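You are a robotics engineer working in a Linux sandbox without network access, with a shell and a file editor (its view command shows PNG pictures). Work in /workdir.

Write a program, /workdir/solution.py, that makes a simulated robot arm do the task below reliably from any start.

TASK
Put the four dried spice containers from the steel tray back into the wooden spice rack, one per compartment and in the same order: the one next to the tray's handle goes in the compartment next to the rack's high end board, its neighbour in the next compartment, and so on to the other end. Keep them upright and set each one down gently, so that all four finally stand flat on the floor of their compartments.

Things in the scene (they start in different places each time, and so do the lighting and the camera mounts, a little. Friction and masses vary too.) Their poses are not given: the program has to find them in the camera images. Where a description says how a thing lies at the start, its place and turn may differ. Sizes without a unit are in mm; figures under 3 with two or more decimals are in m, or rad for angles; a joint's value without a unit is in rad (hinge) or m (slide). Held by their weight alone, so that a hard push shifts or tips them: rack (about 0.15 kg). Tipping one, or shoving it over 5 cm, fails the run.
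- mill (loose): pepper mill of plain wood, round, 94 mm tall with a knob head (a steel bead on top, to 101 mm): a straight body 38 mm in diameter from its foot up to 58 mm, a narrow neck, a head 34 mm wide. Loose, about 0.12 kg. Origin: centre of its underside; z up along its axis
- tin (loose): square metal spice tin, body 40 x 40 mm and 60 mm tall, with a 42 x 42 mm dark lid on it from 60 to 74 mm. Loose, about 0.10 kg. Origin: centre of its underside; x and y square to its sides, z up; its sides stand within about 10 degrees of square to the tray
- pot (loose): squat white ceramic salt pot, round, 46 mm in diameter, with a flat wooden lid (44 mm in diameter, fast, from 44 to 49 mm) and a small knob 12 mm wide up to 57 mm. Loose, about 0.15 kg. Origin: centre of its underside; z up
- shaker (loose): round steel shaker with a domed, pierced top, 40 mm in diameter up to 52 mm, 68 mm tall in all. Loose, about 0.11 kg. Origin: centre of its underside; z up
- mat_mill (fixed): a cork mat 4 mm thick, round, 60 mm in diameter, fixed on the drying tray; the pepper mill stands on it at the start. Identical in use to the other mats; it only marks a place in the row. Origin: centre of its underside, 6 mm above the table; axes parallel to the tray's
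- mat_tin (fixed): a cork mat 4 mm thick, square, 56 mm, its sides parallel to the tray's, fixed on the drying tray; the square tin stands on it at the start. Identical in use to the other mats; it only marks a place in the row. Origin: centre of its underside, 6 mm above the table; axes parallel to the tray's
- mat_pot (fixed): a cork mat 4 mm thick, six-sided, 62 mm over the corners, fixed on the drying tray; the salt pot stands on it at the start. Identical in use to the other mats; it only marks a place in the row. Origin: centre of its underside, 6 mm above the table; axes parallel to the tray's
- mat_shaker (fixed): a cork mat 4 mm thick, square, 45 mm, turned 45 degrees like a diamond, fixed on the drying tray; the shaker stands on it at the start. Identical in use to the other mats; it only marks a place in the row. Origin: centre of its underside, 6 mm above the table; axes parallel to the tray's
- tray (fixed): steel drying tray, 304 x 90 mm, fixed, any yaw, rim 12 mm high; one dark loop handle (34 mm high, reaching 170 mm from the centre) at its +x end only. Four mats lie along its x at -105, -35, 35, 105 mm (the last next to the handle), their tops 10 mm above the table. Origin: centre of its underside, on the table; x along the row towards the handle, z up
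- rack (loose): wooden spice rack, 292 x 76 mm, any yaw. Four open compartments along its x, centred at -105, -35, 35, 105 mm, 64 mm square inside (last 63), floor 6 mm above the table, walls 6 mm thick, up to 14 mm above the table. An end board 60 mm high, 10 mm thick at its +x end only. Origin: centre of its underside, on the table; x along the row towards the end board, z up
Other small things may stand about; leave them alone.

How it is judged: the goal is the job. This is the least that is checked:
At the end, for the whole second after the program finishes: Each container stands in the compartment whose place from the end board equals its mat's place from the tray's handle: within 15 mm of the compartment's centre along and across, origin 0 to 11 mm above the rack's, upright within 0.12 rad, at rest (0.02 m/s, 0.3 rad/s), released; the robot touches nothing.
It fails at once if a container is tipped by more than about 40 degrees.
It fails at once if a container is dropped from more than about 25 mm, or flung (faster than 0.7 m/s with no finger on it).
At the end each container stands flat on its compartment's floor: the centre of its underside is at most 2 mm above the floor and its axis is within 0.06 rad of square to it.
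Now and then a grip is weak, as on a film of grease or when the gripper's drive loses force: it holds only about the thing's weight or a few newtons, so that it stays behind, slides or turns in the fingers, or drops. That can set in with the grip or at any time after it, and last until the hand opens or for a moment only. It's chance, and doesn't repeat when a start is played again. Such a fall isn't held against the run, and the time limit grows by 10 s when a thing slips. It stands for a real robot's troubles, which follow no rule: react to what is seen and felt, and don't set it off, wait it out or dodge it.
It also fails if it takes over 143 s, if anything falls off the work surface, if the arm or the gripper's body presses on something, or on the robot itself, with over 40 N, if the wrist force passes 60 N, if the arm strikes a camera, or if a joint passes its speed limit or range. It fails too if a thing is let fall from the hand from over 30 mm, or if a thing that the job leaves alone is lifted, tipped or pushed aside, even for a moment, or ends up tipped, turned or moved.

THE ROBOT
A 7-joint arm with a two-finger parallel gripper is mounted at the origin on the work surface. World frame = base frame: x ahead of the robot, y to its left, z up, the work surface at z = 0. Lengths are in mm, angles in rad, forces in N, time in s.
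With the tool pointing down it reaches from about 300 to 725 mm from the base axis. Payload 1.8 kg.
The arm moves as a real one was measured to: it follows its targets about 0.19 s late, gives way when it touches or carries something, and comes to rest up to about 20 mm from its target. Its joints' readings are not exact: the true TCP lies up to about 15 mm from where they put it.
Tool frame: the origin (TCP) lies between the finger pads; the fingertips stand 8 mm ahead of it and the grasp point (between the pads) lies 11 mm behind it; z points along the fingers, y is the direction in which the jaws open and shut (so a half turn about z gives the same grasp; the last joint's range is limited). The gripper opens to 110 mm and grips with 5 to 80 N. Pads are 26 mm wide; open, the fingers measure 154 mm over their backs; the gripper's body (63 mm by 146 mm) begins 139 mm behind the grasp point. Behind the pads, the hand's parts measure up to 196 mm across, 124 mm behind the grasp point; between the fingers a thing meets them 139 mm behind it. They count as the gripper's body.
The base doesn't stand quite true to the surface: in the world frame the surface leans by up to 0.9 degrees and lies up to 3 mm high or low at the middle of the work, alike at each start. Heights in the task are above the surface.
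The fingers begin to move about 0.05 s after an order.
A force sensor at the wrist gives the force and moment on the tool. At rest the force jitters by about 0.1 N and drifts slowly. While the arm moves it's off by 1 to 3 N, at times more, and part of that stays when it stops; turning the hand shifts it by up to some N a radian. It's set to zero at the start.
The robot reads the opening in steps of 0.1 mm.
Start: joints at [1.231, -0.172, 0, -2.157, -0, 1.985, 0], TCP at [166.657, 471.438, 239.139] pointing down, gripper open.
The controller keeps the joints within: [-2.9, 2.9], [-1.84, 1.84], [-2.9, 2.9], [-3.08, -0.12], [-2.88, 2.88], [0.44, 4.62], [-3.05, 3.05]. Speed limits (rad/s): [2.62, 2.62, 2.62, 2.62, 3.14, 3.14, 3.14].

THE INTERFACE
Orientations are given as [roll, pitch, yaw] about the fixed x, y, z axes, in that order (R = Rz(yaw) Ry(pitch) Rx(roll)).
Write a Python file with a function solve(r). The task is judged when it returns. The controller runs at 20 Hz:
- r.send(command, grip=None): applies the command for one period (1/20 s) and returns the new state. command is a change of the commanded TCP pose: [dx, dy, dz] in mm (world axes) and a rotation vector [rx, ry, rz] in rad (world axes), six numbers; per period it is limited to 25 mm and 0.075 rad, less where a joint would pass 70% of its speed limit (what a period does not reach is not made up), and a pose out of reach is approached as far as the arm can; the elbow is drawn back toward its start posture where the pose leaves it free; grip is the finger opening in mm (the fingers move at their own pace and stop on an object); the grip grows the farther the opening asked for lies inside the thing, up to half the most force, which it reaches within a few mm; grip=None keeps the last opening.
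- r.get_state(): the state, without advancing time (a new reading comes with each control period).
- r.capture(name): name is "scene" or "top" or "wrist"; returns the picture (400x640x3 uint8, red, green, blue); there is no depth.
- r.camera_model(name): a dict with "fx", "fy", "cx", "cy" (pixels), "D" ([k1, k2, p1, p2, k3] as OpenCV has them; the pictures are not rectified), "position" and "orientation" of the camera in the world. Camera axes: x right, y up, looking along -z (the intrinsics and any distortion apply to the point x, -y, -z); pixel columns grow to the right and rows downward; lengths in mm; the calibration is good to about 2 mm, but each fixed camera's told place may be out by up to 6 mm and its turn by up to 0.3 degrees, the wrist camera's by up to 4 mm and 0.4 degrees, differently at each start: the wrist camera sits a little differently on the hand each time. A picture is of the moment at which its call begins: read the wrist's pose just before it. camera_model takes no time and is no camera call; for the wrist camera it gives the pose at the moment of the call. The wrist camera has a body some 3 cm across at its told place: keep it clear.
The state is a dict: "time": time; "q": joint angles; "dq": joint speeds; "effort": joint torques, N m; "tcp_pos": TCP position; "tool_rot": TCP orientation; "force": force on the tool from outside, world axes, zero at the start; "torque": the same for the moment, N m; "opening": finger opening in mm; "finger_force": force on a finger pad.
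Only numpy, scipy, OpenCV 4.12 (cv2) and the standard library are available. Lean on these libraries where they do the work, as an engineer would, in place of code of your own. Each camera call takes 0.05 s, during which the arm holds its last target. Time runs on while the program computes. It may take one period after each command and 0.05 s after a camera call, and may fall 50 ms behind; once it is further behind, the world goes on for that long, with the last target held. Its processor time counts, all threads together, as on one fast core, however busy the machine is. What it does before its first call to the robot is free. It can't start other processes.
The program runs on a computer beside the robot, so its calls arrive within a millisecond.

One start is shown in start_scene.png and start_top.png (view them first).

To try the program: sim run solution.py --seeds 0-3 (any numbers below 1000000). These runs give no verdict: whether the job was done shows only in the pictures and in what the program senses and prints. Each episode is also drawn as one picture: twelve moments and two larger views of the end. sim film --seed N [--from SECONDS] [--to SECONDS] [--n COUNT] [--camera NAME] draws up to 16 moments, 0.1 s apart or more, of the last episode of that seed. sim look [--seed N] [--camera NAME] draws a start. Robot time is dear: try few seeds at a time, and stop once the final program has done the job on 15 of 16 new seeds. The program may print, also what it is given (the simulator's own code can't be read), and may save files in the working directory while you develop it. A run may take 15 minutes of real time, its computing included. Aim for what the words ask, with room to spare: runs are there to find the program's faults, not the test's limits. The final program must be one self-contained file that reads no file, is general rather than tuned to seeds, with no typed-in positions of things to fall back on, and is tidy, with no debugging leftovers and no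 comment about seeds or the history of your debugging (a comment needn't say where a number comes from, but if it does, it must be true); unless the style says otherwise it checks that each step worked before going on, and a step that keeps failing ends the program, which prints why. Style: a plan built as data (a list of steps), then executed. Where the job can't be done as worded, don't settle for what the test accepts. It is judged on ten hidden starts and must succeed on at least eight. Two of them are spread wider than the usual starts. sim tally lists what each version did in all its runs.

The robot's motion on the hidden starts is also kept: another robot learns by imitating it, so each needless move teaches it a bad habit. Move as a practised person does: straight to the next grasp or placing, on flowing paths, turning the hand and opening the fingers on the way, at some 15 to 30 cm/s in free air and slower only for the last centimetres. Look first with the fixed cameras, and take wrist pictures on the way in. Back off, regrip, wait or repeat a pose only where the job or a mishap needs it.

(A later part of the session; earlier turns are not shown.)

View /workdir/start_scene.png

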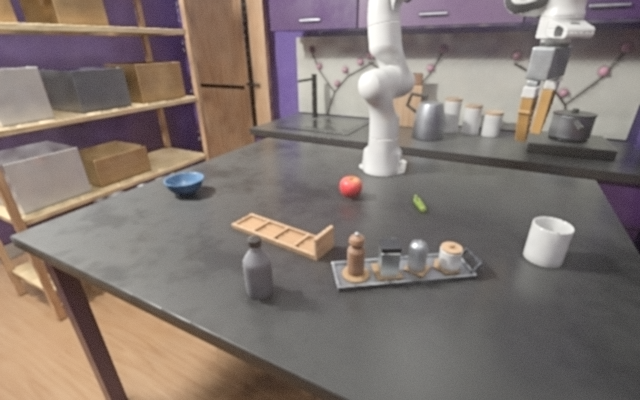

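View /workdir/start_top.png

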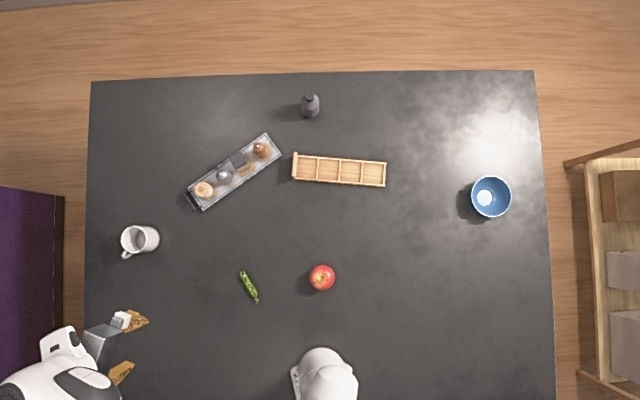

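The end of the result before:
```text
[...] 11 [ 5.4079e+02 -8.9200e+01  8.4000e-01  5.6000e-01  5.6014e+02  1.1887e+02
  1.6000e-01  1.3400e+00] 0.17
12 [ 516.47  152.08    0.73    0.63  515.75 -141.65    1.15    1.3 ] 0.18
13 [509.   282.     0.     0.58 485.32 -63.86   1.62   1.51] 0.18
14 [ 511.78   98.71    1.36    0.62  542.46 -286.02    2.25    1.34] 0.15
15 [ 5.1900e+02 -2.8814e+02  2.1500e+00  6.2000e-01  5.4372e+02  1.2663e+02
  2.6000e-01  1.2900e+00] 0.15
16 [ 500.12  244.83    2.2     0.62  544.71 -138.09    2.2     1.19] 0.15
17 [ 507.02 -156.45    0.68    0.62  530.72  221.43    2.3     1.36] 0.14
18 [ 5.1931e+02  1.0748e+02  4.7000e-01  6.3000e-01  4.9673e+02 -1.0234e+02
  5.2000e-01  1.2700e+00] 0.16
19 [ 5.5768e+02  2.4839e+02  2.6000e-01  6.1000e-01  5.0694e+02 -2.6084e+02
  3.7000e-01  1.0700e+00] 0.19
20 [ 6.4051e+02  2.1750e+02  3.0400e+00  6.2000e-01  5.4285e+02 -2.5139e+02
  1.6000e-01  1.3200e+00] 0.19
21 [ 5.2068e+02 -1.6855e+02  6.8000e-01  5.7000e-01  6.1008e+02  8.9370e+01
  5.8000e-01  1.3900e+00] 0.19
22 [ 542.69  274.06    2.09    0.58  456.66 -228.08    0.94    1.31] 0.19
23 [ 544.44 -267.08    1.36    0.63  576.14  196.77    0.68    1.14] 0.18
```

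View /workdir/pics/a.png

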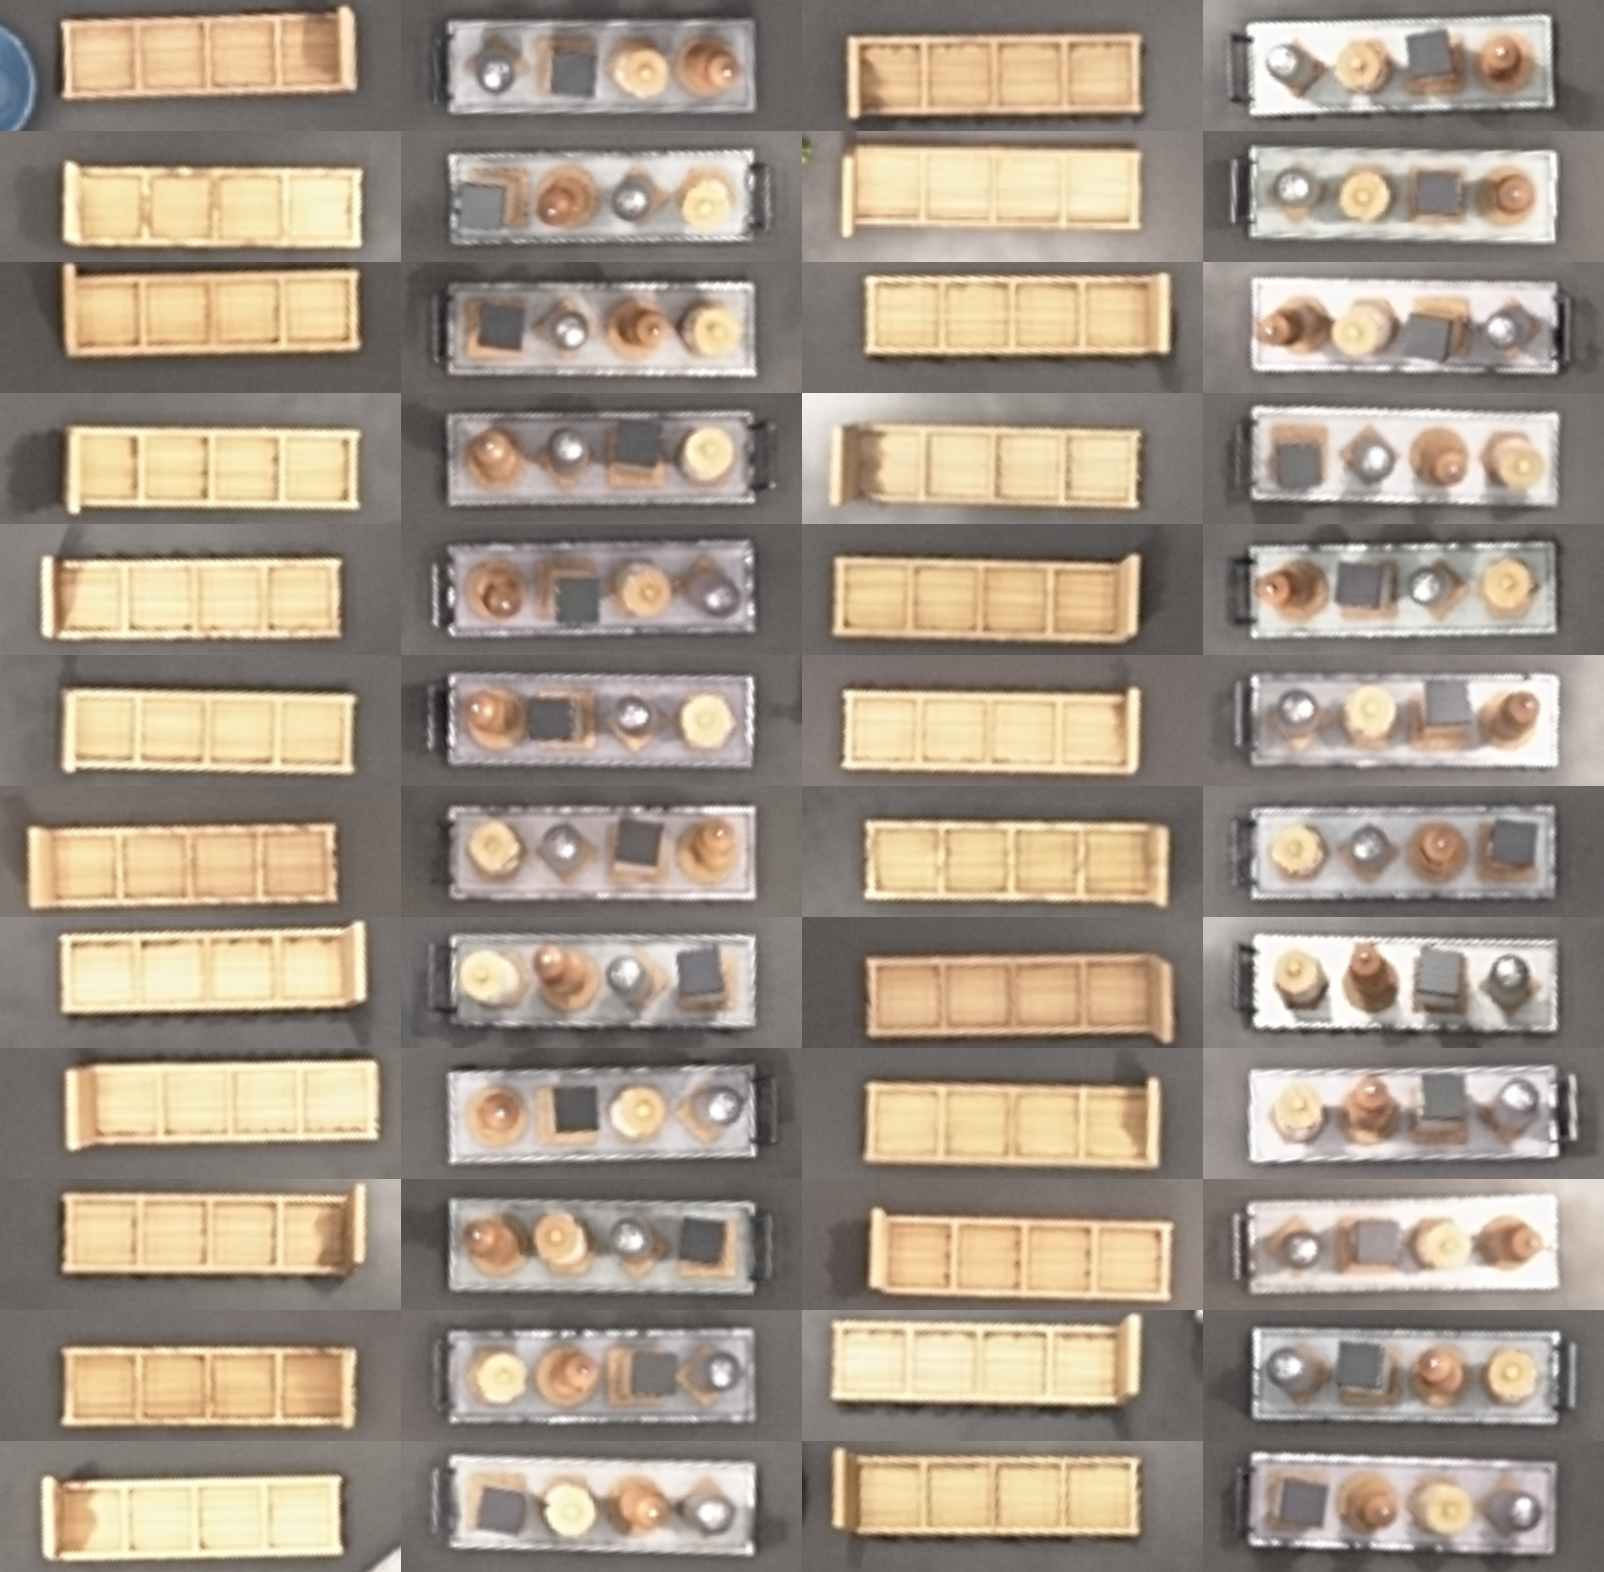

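```bash
cd /workdir; cat > dev/ex1.py <<'E'
import pickle, numpy as np
from scipy.spatial.transform import Rotation as Rot
def solve(r):
    s=r.get_state(); cmd=np.array([166.657,471.438,239.139,1.231]); log=[]; pics=[]
    def step(d,g=None):
        nonlocal s
        cmd[:]+=d; s=r.send([*d[:3],0,0,d[3]],g); log.append((cmd.copy(),s))
    def go(p,T,g=None,rest=.8,pic=False):
        a=cmd.copy(); n=int(T*20)
        for i in range(1,n+1):
            t=i/n; step(a+(np.array(p)-a)*(t**3*(10-15*t+6*t*t))-cmd,g)
            if pic and i==n*3//5: shot()
        for i in range(int(rest*20)): step(np.zeros(4),g)
    def shot():
        st=r.get_state(); m=r.camera_model('wrist'); pics.append((st,m,r.capture('wrist')))
    c=np.array([593.8,112.4]); a=.09; u=np.array([np.cos(a),np.sin(a)])
    shot()
    go([*(c-105*u),200,a],2.4,70,pic=True); shot()
    go([*(c-105*u),110,a],.8); shot()
    go([*(c+35*u),130,a],1); shot()
    go([*(c+35*u),75,a],.8); shot()
    go([*(c+35*u),75,a],.1,110); shot()
    go([*(c+35*u),130,a],.8,30); shot()
    c2=np.array([521.6,-282.8]); b=1.47-np.pi; v=np.array([np.cos(b),np.sin(b)])
    go([*(c2-35*v),130,b],2.4,45,pic=True); shot()
    go([*(c2-35*v),60,b],.8); shot()
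    for k in range(3): go(cmd+[3,0,0,0],.2,rest=.6)
    for k in range(3): go(cmd+[0,-3,0,0],.2,rest=.6)
    for k in range(3): go(cmd+[0,0,3,0],.2,rest=.6)
    go([*(c2+105*v),70,b],1); shot()
    pickle.dump((log,pics),open('/workdir/data/ex1.pkl','wb'))
E
sim run dev/ex1.py --seeds 0; python3 -c "import matplotlib; print('mpl')"
cat > dev/v1.py <<'E'
from geo import *
log,pics=pickle.load(open('/workdir/data/ex1.pkl','rb'))
np.set_printoptions(precision=1,suppress=True,linewidth=160)
for c,s in log[::3]:
    R=Rot.from_euler('xyz',s['tool_rot'])*Rot.from_euler('xyz',[np.pi,0,c[3]]).inv()
    print('%.2f'%s['time'],c[:3],s['tcp_pos']-c[:3],R.as_rotvec()*57.3,s['force'],s['opening'])
ims=[p[2] for p in pics]
cv2.imwrite('/workdir/pics/a.png',np.vstack([np.hstack(ims[i*3:i*3+3]) for i in range(4)])[...,::-1])
E
python3 dev/v1.py
```

View /workdir/pics/a.png

```text
seed 0: ran (26.4 s)
  peaks (forces smoothed over 0.04 s; joint_speed as a share of its limit): {'wrist_N': 3.23, 'joint_speed': 0.36}
seed 0 drawn, picture: /workdir/pics/film_27_0.png
1 run
0.10 [166.7 471.4 239.1] [-0.2 -0.7 -1. ] [-0.1  0.  -0. ] [-0.  -0.1  0.1] 110.464
0.25 [168.3 469.6 238.9] [-1.9  1.1 -0.8] [-0.1  0.   0.3] [-0.1 -0.2  0. ] 75.136
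0.40 [174.6 462.4 238.2] [-7.9  8.  -0.3] [-0.1  0.1  1.6] [-0.6  0.3  0.4] 70.272
0.55 [187.5 447.7 236.6] [-16.6  19.2  -0.8] [-0.3  0.2  3.4] [-0.9  0.8 -0.8] 70.01599999999999
0.70 [207.5 424.8 234.2] [-25.1  31.5  -1.9] [-0.7  0.5  5.2] [-1.7  0.8  0. ] 70.01599999999999
0.85 [234.4 394.1 230.9] [-32.5  42.   -1.5] [-0.9  1.   6.9] [-0.2 -0.5  0.1] 70.01599999999999
1.00 [266.7 357.1 227. ] [-37.8  49.    0.4] [-1.1  1.2  8.3] [ 0.3  1.  -1.1] 70.01599999999999
1.15 [302.9 315.9 222.6] [-41.1  52.8   2.4] [-1.1  1.3  9.3] [1.2 0.5 0. ] 70.01599999999999
1.30 [340.5 272.8 218. ] [-42.7  53.5   3.5] [-0.9  1.3  9.8] [-1.1 -0.4 -0.5] 70.01599999999999
1.45 [377.4 230.7 213.6] [-42.9  51.2   3.7] [-0.6  1.3  9.8] [ 1.  -2.3 -0.2] 70.01599999999999
1.65 [411.3 192.  209.5] [-35.9  36.8   3.6] [-0.   1.2  7.9] [ 1.9 -0.4  1.3] 70.01599999999999
1.80 [440.1 159.1 206. ] [-41.9  39.    4.2] [0.5 0.9 7.9] [ 0.1  0.1 -0.4] 70.01599999999999
1.95 [462.5 133.5 203.2] [-39.2  31.8   2.6] [0.7 0.7 6.7] [ 3.5 -1.6 -0.8] 70.01599999999999
2.10 [477.8 116.  201.4] [-30.3  18.9   1.1] [0.3 0.5 5.1] [ 1.8 -2.   1. ] 70.01599999999999
2.25 [486.1 106.5 200.4] [-20.7   6.8  -0.5] [-0.3  0.4  3.4] [ 2.7 -2.2  0.7] 70.01599999999999
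2.40 [489.  103.2 200. ] [-12.9  -1.2  -2.2] [-0.6  0.4  2. ] [ 2.1 -1.9 -0.7] 70.01599999999999
2.55 [489.2 103.  200. ] [-8.  -5.6 -3.3] [-0.7  0.5  1.1] [ 1.9 -1.9 -0.3] 70.01599999999999
2.70 [489.2 103.  200. ] [-6.7 -5.7 -3.3] [-0.7  0.5  0.8] [ 1.8 -1.3 -0.4] 70.01599999999999
2.85 [489.2 103.  200. ] [-6.8 -4.5 -2.9] [-0.7  0.5  0.8] [ 1.6 -1.8 -0.1] 70.01599999999999
3.00 [489.2 103.  200. ] [-6.7 -4.2 -2.5] [-0.7  0.4  0.7] [ 1.7 -2.  -0.1] 70.01599999999999
3.15 [489.2 103.  200. ] [-6.7 -4.3 -2.3] [-0.7  0.4  0.6] [ 1.9 -1.6 -0.5] 70.01599999999999
3.30 [489.2 103.  200. ] [-6.6 -4.4 -2.3] [-0.7  0.4  0.5] [ 1.8 -1.6 -0.2] 70.01599999999999
3.50 [489.2 103.  195.6] [-6.7 -4.4  2. ] [-0.8  0.4  0.4] [ 1.9 -1.4 -0.1] 70.01599999999999
3.65 [489.2 103.  175.2] [-6.1 -4.3 20.9] [-0.8  0.4  0.3] [ 1.2 -1.7  0.5] 70.01599999999999
3.80 [489.2 103.  144.6] [-3.1 -3.4 39.9] [-0.7  0.2  0.1] [ 2.3 -2.   2. ] 70.01599999999999
3.95 [489.2 103.  119.3] [-2.2 -2.9 37.6] [-0.8  0.2 -0.2] [ 1.9 -0.9 -0.2] 70.01599999999999
4.10 [489.2 103.  110.2] [-3.8 -3.2 15.4] [-1.   0.6 -0.4] [ 2.1 -2.3 -1.1] 70.01599999999999
4.25 [489.2 103.  110. ] [-4.8 -3.9 -2.7] [-1.3  1.  -0.4] [ 1.8 -2.2 -1. ] 70.01599999999999
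4.40 [489.2 103.  110. ] [-4.2 -4.  -5.4] [-1.3  1.  -0.5] [ 1.2 -1.5  0.2] 70.01599999999999
4.55 [489.2 103.  110. ] [-3.6 -4.1 -5.3] [-1.3  0.9 -0.5] [ 1.9 -1.4  0. ] 70.01599999999999
4.70 [489.2 103.  110. ] [-3.4 -4.2 -5.2] [-1.2  0.9 -0.5] [ 1.6 -1.5 -0. ] 70.01599999999999
4.85 [489.2 103.  110. ] [-3.5 -4.1 -5.2] [-1.2  0.9 -0.5] [ 1.7 -1.9 -0.2] 70.01599999999999
5.05 [489.4 103.  110. ] [-3.6 -4.1 -5.2] [-1.2  0.9 -0.5] [ 1.5 -1.7  0. ] 70.01599999999999
5.20 [497.3 103.7 111.2] [-11.5  -4.7  -6.3] [-1.2  0.9 -0.5] [ 1.4 -1.8 -0.4] 70.01599999999999
5.35 [522.  105.9 114.7] [-32.8  -6.4  -7.6] [-1.1  0.6 -0.5] [ 0.8 -1.6  0.1] 70.01599999999999
5.50 [558.9 109.3 120. ] [-50.8  -7.5  -5.3] [-0.7 -0.6 -0.5] [-0.7 -2.6  0.2] 70.01599999999999
5.65 [595.9 112.6 125.3] [-54.9  -8.4  -2.2] [-0.5 -1.5 -0.6] [ 0.2 -1.6  1.1] 70.01599999999999
5.80 [620.6 114.8 128.8] [-42.5  -8.3   0.2] [-0.6 -1.7 -0.6] [ 3. -2.  1.] 70.01599999999999
5.95 [628.5 115.5 130. ] [-19.9  -6.7  -0.3] [-0.8 -1.6 -0.6] [ 4.2 -1.6  1.2] 70.01599999999999
6.10 [628.7 115.5 130. ] [-3.9 -5.1 -3.4] [-1.  -1.3 -0.6] [ 3.  -1.   0.3] 70.01599999999999
6.25 [628.7 115.5 130. ] [ 0.2 -4.2 -5.5] [-1.  -1.1 -0.6] [ 1.8 -1.7 -0.2] 70.01599999999999
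6.40 [628.7 115.5 130. ] [ 0.4 -3.4 -4.9] [-0.9 -1.  -0.6] [ 1.5 -1.7 -0.2] 70.01599999999999
6.55 [628.7 115.5 130. ] [ 0.7 -2.8 -4.3] [-0.8 -1.  -0.5] [ 1.6 -1.8  0. ] 70.01599999999999
6.70 [628.7 115.5 130. ] [ 0.6 -2.5 -4.3] [-0.7 -0.9 -0.6] [ 1.9 -1.6  0.1] 70.01599999999999
6.90 [628.7 115.5 129.9] [ 0.5 -2.1 -4.3] [-0.6 -0.9 -0.6] [ 1.4 -1.7  0.4] 70.01599999999999
7.05 [628.7 115.5 124.3] [ 0.4 -1.8  1.2] [-0.6 -0.9 -0.5] [ 1.7 -1.8  0.2] 70.01599999999999
7.20 [628.7 115.5 108.9] [-0.1 -1.7 15.1] [-0.5 -0.8 -0.5] [ 1.6 -1.5  0.8] 70.01599999999999
7.35 [628.7 115.5  90.1] [-2.9 -2.1 24.9] [-0.6  0.  -0.5] [ 2.4 -1.6  1.6] 70.01599999999999
7.50 [628.7 115.5  77.7] [-4.1 -2.5 19.8] [-0.8  0.5 -0.5] [ 1.5 -1.4  0.4] 70.01599999999999
7.65 [628.7 115.5  75. ] [-4.6 -2.7  4.5] [-0.8  0.8 -0.5] [ 1. -2. -1.] 70.01599999999999
7.80 [628.7 115.5  75. ] [-4.6 -2.6 -3.7] [-0.9  0.9 -0.5] [ 2.1 -1.2 -0.7] 70.01599999999999
7.95 [628.7 115.5  75. ] [-4.2 -2.4 -4.1] [-0.8  0.9 -0.5] [ 1.8 -1.5  0. ] 70.01599999999999
8.10 [628.7 115.5  75. ] [-4.  -2.1 -4.1] [-0.7  0.8 -0.5] [ 2.  -1.4  0.1] 70.01599999999999
8.25 [628.7 115.5  75. ] [-4.  -1.9 -4.1] [-0.7  0.9 -0.5] [ 1.8 -1.8  0.2] 70.01599999999999
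8.40 [628.7 115.5  75. ] [-4.  -1.6 -4.1] [-0.6  0.9 -0.5] [ 1.7 -1.8  0.1] 70.01599999999999
8.60 [628.7 115.5  75. ] [-4.1 -1.4 -4.1] [-0.5  0.9 -0.5] [ 1.8 -1.7  0.1] 79.104
8.75 [628.7 115.5  75. ] [-4.1 -1.2 -4.2] [-0.5  0.9 -0.5] [ 1.8 -1.7 -0.1] 108.288
8.90 [628.7 115.5  75. ] [-4.2 -1.1 -4.2] [-0.5  0.9 -0.5] [ 1.6 -1.7 -0.1] 109.952
9.05 [628.7 115.5  75. ] [-4.2 -0.9 -4.3] [-0.4  0.9 -0.5] [ 1.6 -1.9 -0. ] 109.952
9.20 [628.7 115.5  75. ] [-4.2 -0.7 -4.2] [-0.4  0.9 -0.5] [ 1.7 -1.8 -0.1] 109.952
9.35 [628.7 115.5  75. ] [-4.2 -0.6 -4.3] [-0.3  0.9 -0.5] [ 1.9 -1.8  0. ] 109.952
9.55 [628.7 115.5  75.9] [-4.3 -0.4 -5.2] [-0.3  0.9 -0.5] [ 1.8 -1.7  0. ] 100.86399999999999
9.70 [628.7 115.5  84.9] [ -4.2  -0.3 -14.1] [-0.3  0.9 -0.5] [ 1.5 -2.8  0.6] 44.672
9.85 [628.7 115.5 102.5] [ -0.9  -0.8 -26.8] [-0.2  0.4 -0.6] [ 1.7 -1.9  0. ] 30.592
10.00 [628.7 115.5 120.1] [  3.5   0.8 -32.8] [ 0.  -0.3 -0.5] [ 1.9 -0.7 -1.2] 30.08
10.15 [628.7 115.5 129.1] [  4.7   2.2 -24.1] [ 0.1 -0.5 -0.5] [ 1.9 -0.4 -0.7] 29.951999999999998
10.30 [628.7 115.5 130. ] [ 4.9  2.7 -9.7] [ 0.3 -0.8 -0.5] [ 1.9 -2.   1.3] 29.951999999999998
10.45 [628.7 115.5 130. ] [ 4.4  2.5 -4.7] [ 0.3 -0.8 -0.5] [ 1.6 -1.4  0.3] 29.951999999999998
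10.60 [628.7 115.5 130. ] [ 3.9  2.4 -4.8] [ 0.3 -0.7 -0.5] [ 2.  -1.6  0.1] 29.951999999999998
10.75 [628.7 115.5 130. ] [ 3.7  2.5 -4.9] [ 0.3 -0.7 -0.5] [ 1.5 -1.5 -0.1] 29.951999999999998
10.90 [628.7 115.5 130. ] [ 3.7  2.6 -4.9] [ 0.4 -0.7 -0.5] [ 1.9 -1.5  0.2] 29.951999999999998
11.05 [628.7 115.5 130. ] [ 3.7  2.6 -4.9] [ 0.4 -0.7 -0.5] [ 1.9 -1.5 -0. ] 29.951999999999998
11.25 [628.4 114.7 130. ] [ 3.9  3.5 -4.9] [ 0.4 -0.7 -0.2] [ 1.8 -1.6 -0.1] 42.496
11.40 [627.  109.7 130. ] [ 5.4  8.  -4.9] [ 0.4 -0.7  1.1] [ 1.6 -1.5  0.1] 44.928
11.55 [623.6  97.8 130. ] [ 9.4 16.6 -5. ] [ 0.4 -0.7  3.7] [ 1.7 -1.1  0.1] 45.056
11.70 [617.9  77.9 130. ] [14.5 27.4 -6.5] [ 0.3 -0.5  6.6] [ 1.6 -1.7  0.5] 45.056
11.85 [610.   50.1 130. ] [18.1 36.1 -8.4] [ 0.  -0.   9.5] [ 1.4 -2.1  0.7] 45.056
12.00 [600.2  15.5 130. ] [20.2 41.6 -8.4] [-0.3  0.5 12.1] [ 2.7 -2.7 -1.2] 45.056
12.15 [588.9 -24.1 130. ] [20.3 44.6 -7.1] [-0.6  1.1 14.2] [ 3.5 -2.5 -0.5] 45.056
12.30 [576.9 -66.2 130. ] [20.1 45.2 -5.7] [-0.8  1.3 15.4] [ 1.3 -2.2 -0.6] 45.056
12.45 [ 564.9 -108.4  130. ] [18.6 43.6 -5.2] [-0.9  1.5 15.7] [-1.  -2.9  1.7] 45.056
12.65 [ 553.6 -147.9  130. ] [11.5 28.  -5. ] [-0.9  1.6 12.4] [ 0.8 -4.7  0.6] 45.056
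12.80 [ 543.8 -182.5  130. ] [10.7 32.9 -4.9] [-0.7  1.6 12.9] [-0.3 -3.3  0.1] 45.056
12.95 [ 535.8 -210.3  130. ] [ 8.5 30.  -4.9] [-0.6  1.7 11.4] [ 0.3 -5.2  1. ] 45.056
13.10 [ 530.2 -230.2  130. ] [ 3.8 20.7 -4.5] [-0.6  1.6  8.8] [ 0.6 -3.8 -0.5] 45.056
13.25 [ 526.8 -242.1  130. ] [-1.5 11.2 -4.3] [-0.5  1.6  6. ] [-0.1 -4.7  0.1] 45.056
13.40 [ 525.4 -247.2  130. ] [-5.6  4.1 -4.3] [-0.4  1.5  3.5] [-0.  -4.8 -0.2] 45.056
13.55 [ 525.1 -248.   130. ] [-8.  -0.9 -4.3] [-0.4  1.5  1.7] [-0.6 -4.3  0.1] 45.056
13.70 [ 525.1 -248.   130. ] [-8.3 -1.4 -4.5] [-0.3  1.5  1. ] [-0.2 -4.6 -0.1] 45.056
13.85 [ 525.1 -248.   130. ] [-7.5  0.1 -4.8] [-0.2  1.4  0.8] [-0.4 -4.3  0.1] 45.056
14.00 [ 525.1 -248.   130. ] [-6.9  1.1 -5.2] [-0.1  1.4  0.7] [-0.4 -4.1  0.3] 45.056
14.15 [ 525.1 -248.   130. ] [-6.8  1.5 -5.5] [0.  1.3 0.6] [-0.5 -3.9  0.1] 45.056
14.30 [ 525.1 -248.   130. ] [-6.6  1.8 -5.7] [0.1 1.3 0.6] [-0.3 -4.2  0.1] 45.056
14.50 [ 525.1 -248.   128.9] [-6.3  2.3 -4.9] [0.3 1.2 0.5] [-0.4 -4.2  0.1] 45.056
14.65 [ 525.1 -248.   117.4] [-5.9  2.5  6.5] [0.3 1.1 0.5] [-0.5 -4.6 -0. ] 45.056
14.80 [ 525.1 -248.    95. ] [-4.4  2.2 26. ] [0.3 0.8 0.5] [-0.4 -4.5  1.7] 45.056
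14.95 [ 525.1 -248.    72.6] [-4.2  1.4 32.5] [0.  0.7 0.5] [-0.9 -4.9  0.6] 45.056
15.10 [ 525.1 -248.    61.1] [-5.7  0.9 19.1] [-0.1  1.   0.6] [-0.8 -3.2  0.5] 45.056
15.25 [ 525.1 -248.    60. ] [-7.   0.7  0.6] [-0.2  1.4  0.6] [-0.2 -3.8 -1.3] 45.056
15.40 [ 525.1 -248.    60. ] [-6.8  0.7 -5.5] [-0.1  1.5  0.6] [-0.3 -4.5 -0.5] 45.056
15.55 [ 525.1 -248.    60. ] [-6.1  0.6 -5.4] [-0.1  1.4  0.6] [-0.4 -4.8 -0.3] 45.056
15.70 [ 525.1 -248.    60. ] [-5.8  0.8 -5.5] [0.  1.3 0.6] [-0.4 -4.4  0.1] 45.056
15.85 [ 525.1 -248.    60. ] [-5.6  1.2 -5.6] [0.1 1.3 0.6] [-0.3 -4.3  0. ] 45.056
16.00 [ 525.1 -248.    60. ] [-5.4  1.6 -5.8] [0.2 1.2 0.5] [-0.3 -4.3  0.1] 45.056
16.20 [ 527.8 -248.    60. ] [-7.9  2.  -5.9] [0.3 1.2 0.5] [-0.4 -4.5 -0.2] 45.056
16.35 [ 528.1 -248.    60. ] [-7.4  2.8 -5.6] [0.4 1.1 0.5] [-0.4 -4.6  0. ] 45.056
16.50 [ 528.1 -248.    60. ] [-6.3  3.5 -5.2] [0.4 1.  0.4] [-0.2 -4.3 -0.1] 45.056
16.65 [ 528.1 -248.    60. ] [-5.9  3.9 -5.1] [0.5 1.  0.4] [-0.4 -4.4 -0. ] 45.056
16.80 [ 528.1 -248.    60. ] [-5.9  4.  -5.2] [0.6 0.9 0.4] [-0.2 -4.3  0.1] 45.056
16.95 [ 529.6 -248.    60. ] [-7.3  4.2 -5.3] [0.6 0.9 0.4] [-0.3 -4.6 -0.1] 45.056
17.10 [ 531.1 -248.    60. ] [-8.   4.6 -4.9] [0.7 0.8 0.3] [-0.1 -4.2  0.3] 45.056
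17.25 [ 531.1 -248.    60. ] [-6.2  5.  -3.8] [0.7 0.7 0.3] [-0.7 -4.4  0.2] 45.056
17.40 [ 531.1 -248.    60. ] [-5.5  5.4 -3.5] [0.7 0.6 0.3] [-0.6 -4.6  0. ] 45.056
17.55 [ 531.1 -248.    60. ] [-5.6  5.3 -3.6] [0.7 0.6 0.3] [-0.3 -4.5 -0.4] 45.056
17.70 [ 531.4 -248.    60. ] [-5.9  5.2 -3.6] [0.7 0.6 0.3] [-0.5 -4.5 -0.2] 45.056
17.85 [ 534.1 -248.    60. ] [-8.4  5.2 -3.5] [0.7 0.6 0.3] [-0.5 -4.3 -0.6] 45.056
18.00 [ 534.1 -248.    60. ] [-6.8  5.4 -2.5] [0.7 0.5 0.3] [-0.5 -4.   0. ] 45.056
18.15 [ 534.1 -248.    60. ] [-5.9  5.6 -1.9] [0.6 0.4 0.3] [-0.2 -4.4  0. ] 45.056
18.30 [ 534.1 -248.    60. ] [-5.9  5.6 -1.9] [0.6 0.4 0.3] [ 0.  -4.5  0. ] 45.056
18.45 [ 534.1 -248.    60. ] [-6.   5.4 -2. ] [0.6 0.4 0.3] [-0.5 -4.5 -0. ] 45.056
18.60 [ 534.1 -250.7   60. ] [-6.  8. -2.] [0.6 0.4 0.3] [-0.6 -4.2  0.1] 45.056
18.75 [ 534.1 -251.    60. ] [-6.1  7.1 -1.6] [0.6 0.4 0.2] [-0.4 -4.5  0.2] 45.056
18.90 [ 534.1 -251.    60. ] [-6.3  5.5 -1.3] [0.6 0.3 0.1] [-0.2 -4.5 -0.1] 45.056
19.05 [ 534.1 -251.    60. ] [-6.3  5.2 -1.2] [0.6 0.3 0.1] [-0.1 -4.6 -0. ] 45.056
19.20 [ 534.1 -251.    60. ] [-6.3  5.5 -1.3] [0.6 0.3 0.1] [-0.2 -4.5  0.1] 45.056
19.35 [ 534.1 -252.5   60. ] [-6.2  7.2 -1.3] [0.6 0.3 0.2] [-0.3 -4.3 -0.1] 45.056
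19.50 [ 534.1 -254.    60. ] [-6.2  7.9 -1.3] [0.6 0.3 0.1] [-0.3 -4.1  0. ] 45.056
19.65 [ 534.1 -254.    60. ] [-6.2  5.9 -1.2] [0.5 0.3 0. ] [-0.3 -4.1  0.1] 45.056
19.80 [ 534.1 -254.    60. ] [-6.2  5.2 -1.4] [ 0.5  0.3 -0. ] [-0.4 -4.   0.1] 45.056
19.95 [ 534.1 -254.    60. ] [-6.1  5.3 -1.4] [0.5 0.3 0. ] [-0.5 -4.5  0.2] 45.056
20.10 [ 534.1 -254.3   60. ] [-5.9  5.9 -1.4] [0.5 0.3 0.1] [-0.4 -4.3  0.2] 45.056
20.25 [ 534.1 -257.    60. ] [-5.9  8.3 -1.3] [0.5 0.3 0.1] [-0.4 -4.   0. ] 45.056
20.40 [ 534.1 -257.    60. ] [-5.8  6.4 -1.2] [ 0.5  0.2 -0.1] [-0.5 -4.4  0.1] 45.056
20.55 [ 534.1 -257.    60. ] [-5.9  5.2 -1.3] [ 0.5  0.2 -0.2] [-0.4 -4.5 -0.1] 45.056
20.70 [ 534.1 -257.    60. ] [-5.8  5.2 -1.5] [ 0.5  0.2 -0.1] [-0.1 -4.3 -0.3] 45.056
20.85 [ 534.1 -257.    60. ] [-5.6  5.5 -1.5] [ 0.5  0.2 -0.1] [-0.3 -4.4  0.3] 45.056
21.00 [ 534.1 -257.    62.7] [-5.5  5.5 -4.1] [ 0.5  0.2 -0.1] [-0.6 -4.4 -0. ] 45.056
21.15 [ 534.1 -257.    63. ] [-4.7  5.1 -3.7] [ 0.4  0.1 -0.1] [-0.1 -4.1  0. ] 45.056
21.30 [ 534.1 -257.    63. ] [-3.8  4.6 -3. ] [ 0.4  0.  -0.1] [-0.4 -3.9 -0. ] 45.056
21.45 [ 534.1 -257.    63. ] [-3.7  4.6 -2.9] [ 0.4  0.  -0. ] [-0.2 -4.3  0.1] 45.056
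21.60 [ 534.1 -257.    63. ] [-3.7  4.5 -2.9] [ 0.4  0.  -0. ] [-0.2 -4.3  0.2] 45.056
21.75 [ 534.1 -257.    64.5] [-3.7  4.5 -4.4] [ 0.4  0.  -0. ] [-0.5 -3.8 -0. ] 45.056
21.90 [ 534.1 -257.    66. ] [-3.3  4.3 -5.5] [ 0.4 -0.  -0. ] [-0.6 -4.2  0.2] 45.056
22.05 [ 534.1 -257.    66. ] [-2.3  3.9 -4.7] [ 0.3 -0.1 -0. ] [-0.5 -4.3  0.2] 45.056
22.20 [ 534.1 -257.    66. ] [-1.9  3.7 -4.4] [ 0.3 -0.2  0. ] [-0.3 -4.3  0.1] 45.056
22.35 [ 534.1 -257.    66. ] [-2.   3.7 -4.4] [ 0.3 -0.2  0. ] [-0.4 -4.  -0.1] 45.056
22.50 [ 534.1 -257.    66.3] [-2.   3.7 -4.8] [ 0.3 -0.2  0. ] [-0.3 -4.2 -0.1] 45.056
22.65 [ 534.1 -257.    69. ] [-1.8  3.7 -7.3] [ 0.3 -0.2  0. ] [-0.7 -4.4  0. ] 45.056
22.80 [ 534.1 -257.    69. ] [-0.7  3.2 -6.4] [ 0.2 -0.3  0. ] [-0.3 -4.1 -0.1] 45.056
22.95 [ 534.1 -257.    69. ] [-0.2  2.9 -5.9] [ 0.2 -0.4  0. ] [-0.5 -4.1  0. ] 45.056
23.10 [ 534.1 -257.    69. ] [-0.1  2.9 -5.9] [ 0.2 -0.4  0. ] [-0.4 -4.1 -0. ] 45.056
23.25 [ 534.1 -257.    69. ] [-0.1  2.9 -5.9] [ 0.2 -0.4  0.1] [-0.3 -4.2  0. ] 45.056
23.40 [ 533.5 -260.4   69. ] [ 0.5  6.3 -5.9] [ 0.2 -0.4  0.1] [-0.3 -4.2  0.1] 45.056
23.55 [ 530.4 -278.2   69.2] [ 3.2 22.2 -5.7] [ 0.2 -0.4 -0.1] [ 0.3 -3.3 -0.2] 45.056
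23.70 [ 524.7 -310.    69.4] [ 7.  43.  -3.8] [ 0.  -0.6 -0.6] [-1.5 -2.8  0.3] 45.056
23.85 [ 518.4 -345.9   69.7] [ 7.6 52.1 -1.2] [-0.2 -0.8 -0.7] [ 0.6 -2.3  0.9] 45.056
24.00 [ 513.4 -373.8   69.9] [ 3.5 41.6  0.1] [-0.6 -0.7 -0.8] [-1.1 -4.9  0.5] 45.056
24.15 [ 511.2 -386.2   70. ] [-2.6 19.3 -0.3] [-0.8 -0.5 -0.9] [-1.4 -5.1  0.7] 45.056
24.30 [ 511.  -387.3   70. ] [-5.5  1.8 -2. ] [-0.9 -0.4 -0.9] [-0.4 -5.6 -0.1] 45.056
24.45 [ 511.  -387.3   70. ] [-4.1 -1.5 -3.3] [-0.8 -0.3 -0.8] [-0.6 -4.8  0.1] 45.056
24.60 [ 511.  -387.3   70. ] [-3.  -0.7 -3.4] [-0.8 -0.3 -0.7] [-0.4 -4.1  0.4] 45.056
24.75 [ 511.  -387.3   70. ] [-2.5 -0.2 -3.1] [-0.8 -0.3 -0.7] [-0.8 -4.3  0.1] 45.056
24.90 [ 511.  -387.3   70. ] [-2.2  0.  -3.1] [-0.7 -0.3 -0.6] [-0.5 -4.2  0.1] 45.056
25.05 [ 511.  -387.3   70. ] [-2.   0.3 -3.1] [-0.7 -0.3 -0.6] [-0.3 -4.4 -0. ] 45.056
Traceback (most recent call last):
  File "<string>", line 1, in <module>
    import matplotlib; print('mpl')
    ^^^^^^^^^^^^^^^^^
ModuleNotFoundError: No module named 'matplotlib'
```

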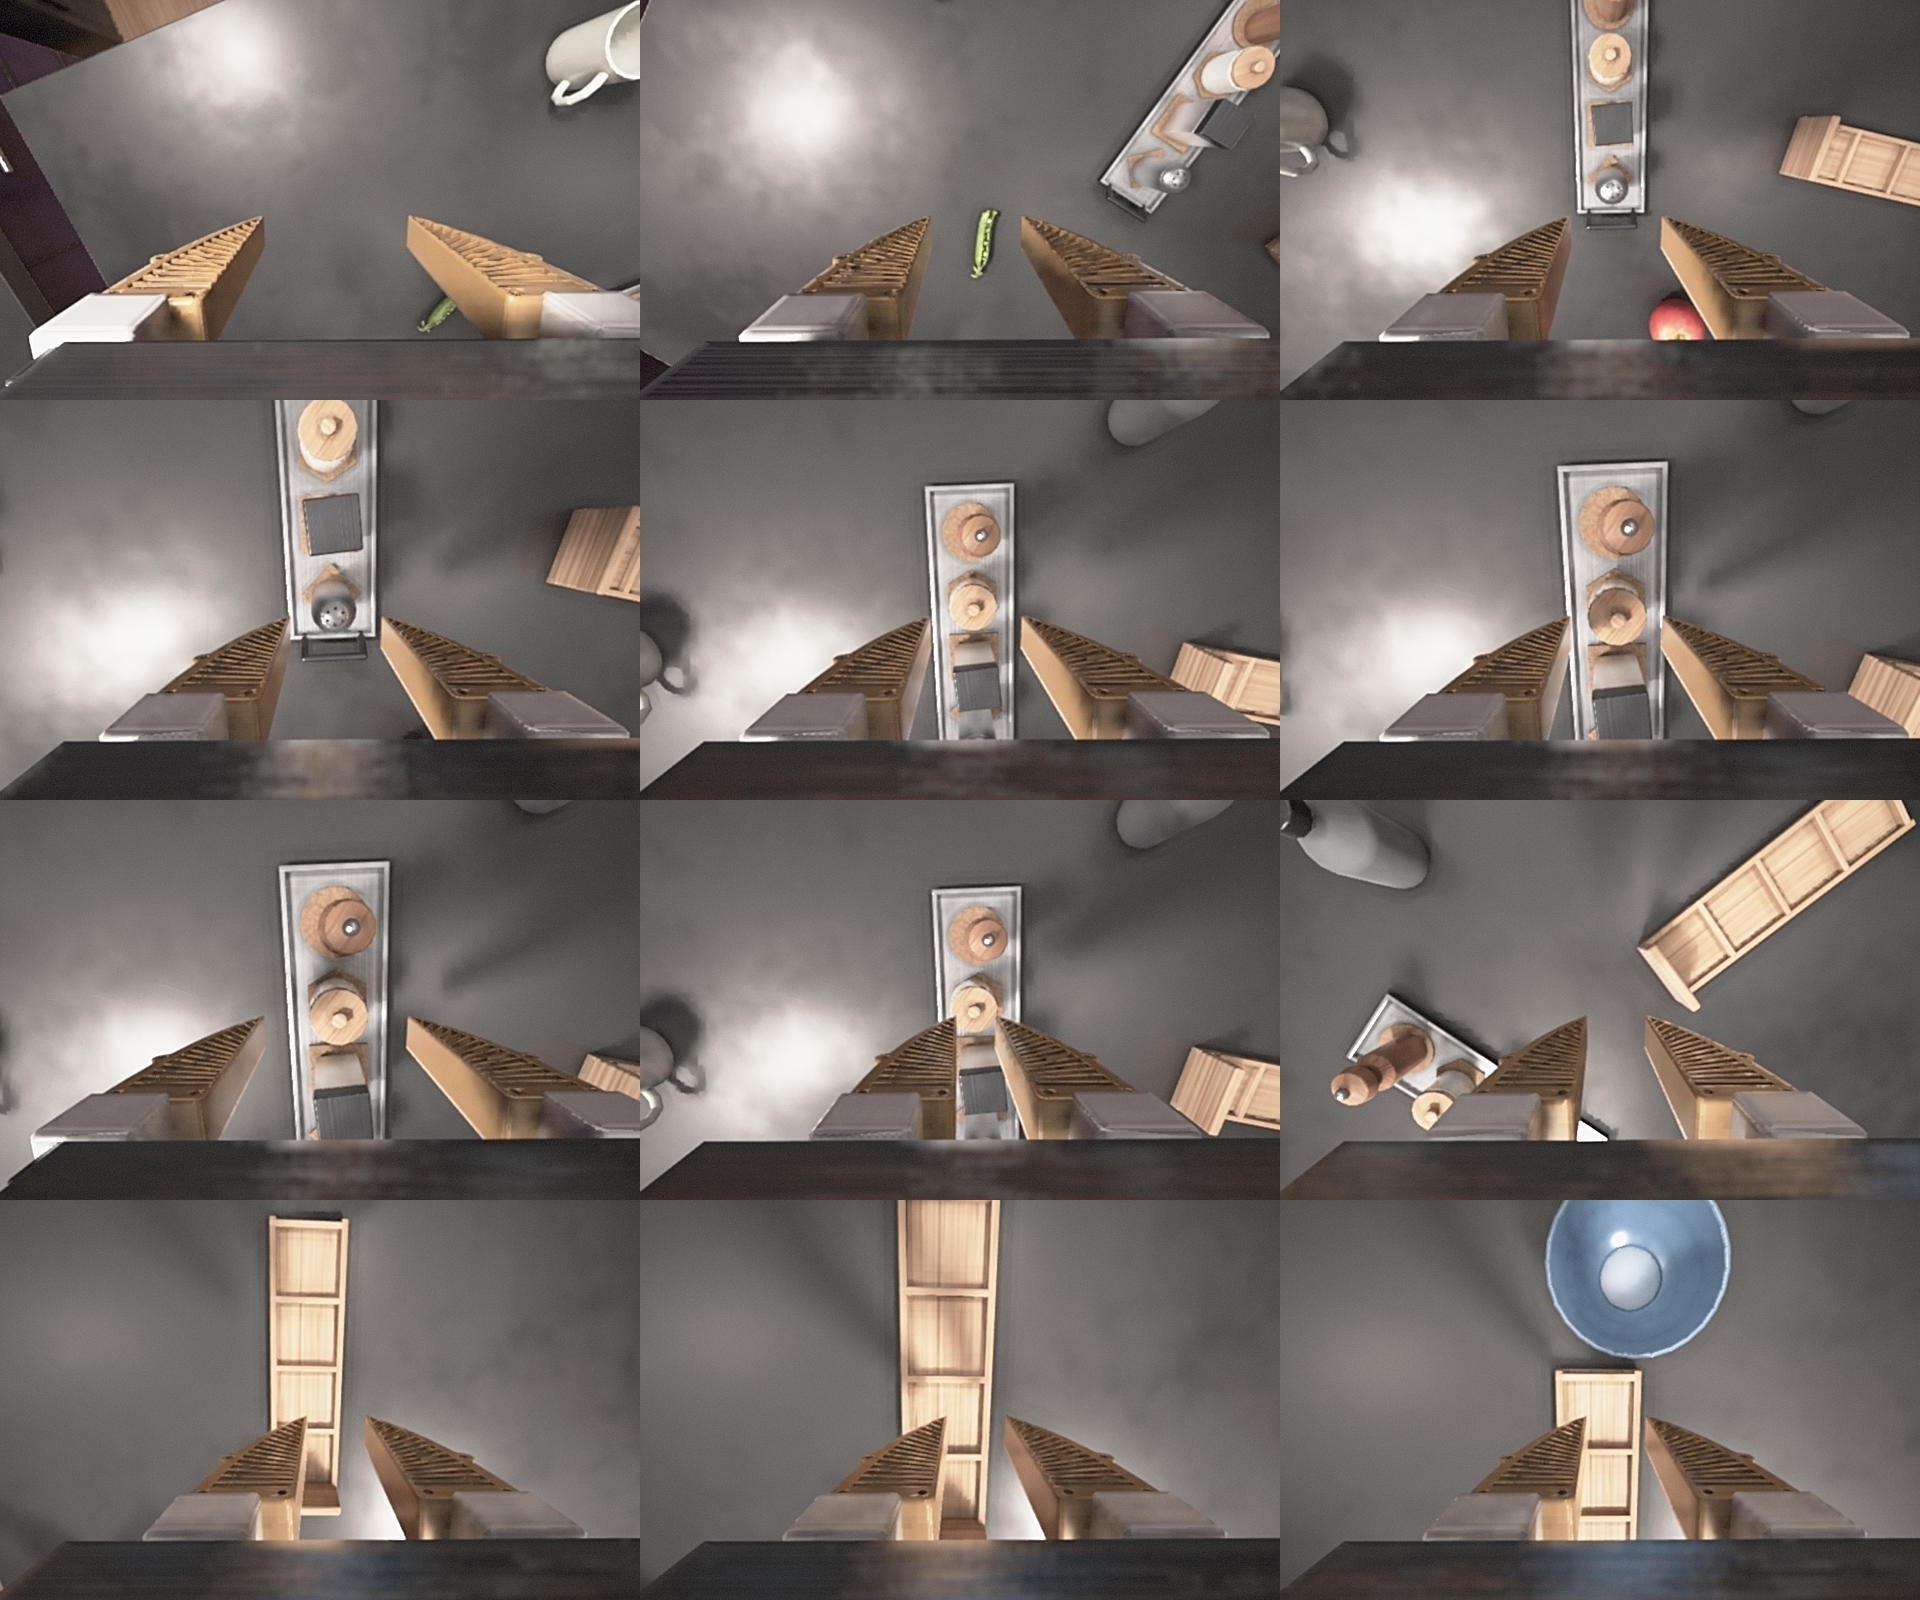

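```bash
cd /workdir; cat > dev/v2.py <<'E'
from geo import *
log,pics=pickle.load(open('/workdir/data/ex1.pkl','rb'))
z=lambda k,x,y,w=160,h=200:cv2.resize(pics[k][2][y:y+h,x:x+w],None,fx=4,fy=4,interpolation=cv2.INTER_CUBIC)
cv2.imwrite('/workdir/pics/a.png',np.vstack([np.hstack([z(3,250,70),z(5,255,50),z(8,40,170)]),np.hstack([z(1,470,20),z(10,230,60),z(11,230,150)])])[...,::-1])
np.set_printoptions(precision=1,suppress=True,linewidth=160)
st,m,im=pics[0]
Rt=Rot.from_euler('xyz',st['tool_rot']).as_matrix(); R=Rot.from_euler('xyz',m['orientation']).as_matrix()*[1,-1,-1]
o=Rt.T@(m['position']-st['tcp_pos']); print(o)
for uv in [(262,217),(409,217),(205,293),(505,293),(165,296),(90,294),(130,330),(35,330),(160,254),(541,256),(545,293),(620,293)]:
    d=Rt.T@R@[(uv[0]-m['cx'])/m['fx'],(uv[1]-m['cy'])/m['fy'],1]
    print(uv,o+d*(13-o[0])/d[0],o+d*(8-o[2])/d[2])
# linear model of the arm
C=np.array([c[:3] for c,s in log]);P=np.array([s['tcp_pos'] for c,s in log]);T=np.array([s['time'] for c,s in log])
k=np.round(T/.05).astype(int); Cf=np.zeros((k[-1]+1,3)); Pf=Cf*np.nan
for i in range(len(k)): Cf[k[i]:]=C[i]; Pf[k[i]]=P[i]
Cf[0]=Cf[1]
dC=np.diff(Cf,axis=0); dP=np.diff(Pf,axis=0); A=[];b=[]
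for t in range(12,len(dC)):
    for a in range(3):
        if np.isfinite(dP[t,a]): A.append(dC[t-11:t+1,a][::-1]); b.append(dP[t,a])
A=np.array(A);b=np.array(b);h=np.linalg.lstsq(A,b,rcond=None)[0]; print(np.round(h,3).tolist(),h.sum(),(h*np.arange(12)).sum(),np.std(A@h-b))
E
python3 dev/v2.py
```

View /workdir/pics/a.png

```text
[  65.5  -13.2 -212.3]
(262, 217) [ 13.  -53.9  -8.1] [  8.9 -57.1   8. ]
(409, 217) [13.  50.3 -8.1] [ 8.9 55.3  8. ]
(205, 293) [  13.   -53.6 -115.8] [ -54.4 -105.5    8. ]
(505, 293) [  13.    52.4 -115.8] [-54.3 136.5   8. ]
(165, 296) [  13.   -66.7 -117.9] [ -57.  -138.1    8. ]
(90, 294) [  13.   -93.8 -116.5] [ -55.3 -198.5    8. ]
(130, 330) [  13.   -67.  -136.9] [ -87.8 -170.3    8. ]
(35, 330) [  13.   -94.  -136.9] [ -87.9 -249.2    8. ]
(160, 254) [ 13.  -89.1 -78.7] [ -21.1 -138.3    8. ]
(541, 256) [ 13.   90.4 -81.2] [-22.7 160.8   8. ]
(545, 293) [  13.    66.5 -115.8] [-54.3 168.7   8. ]
(620, 293) [  13.    93.  -115.7] [-54.3 229.2   8. ]
[0.318, -0.463, 0.153, 0.256, 0.285, 0.255, 0.194, 0.121, 0.04, -0.035, -0.104, 0.0] 1.0212294208879606 4.012033105303282 0.3704597561418911
```

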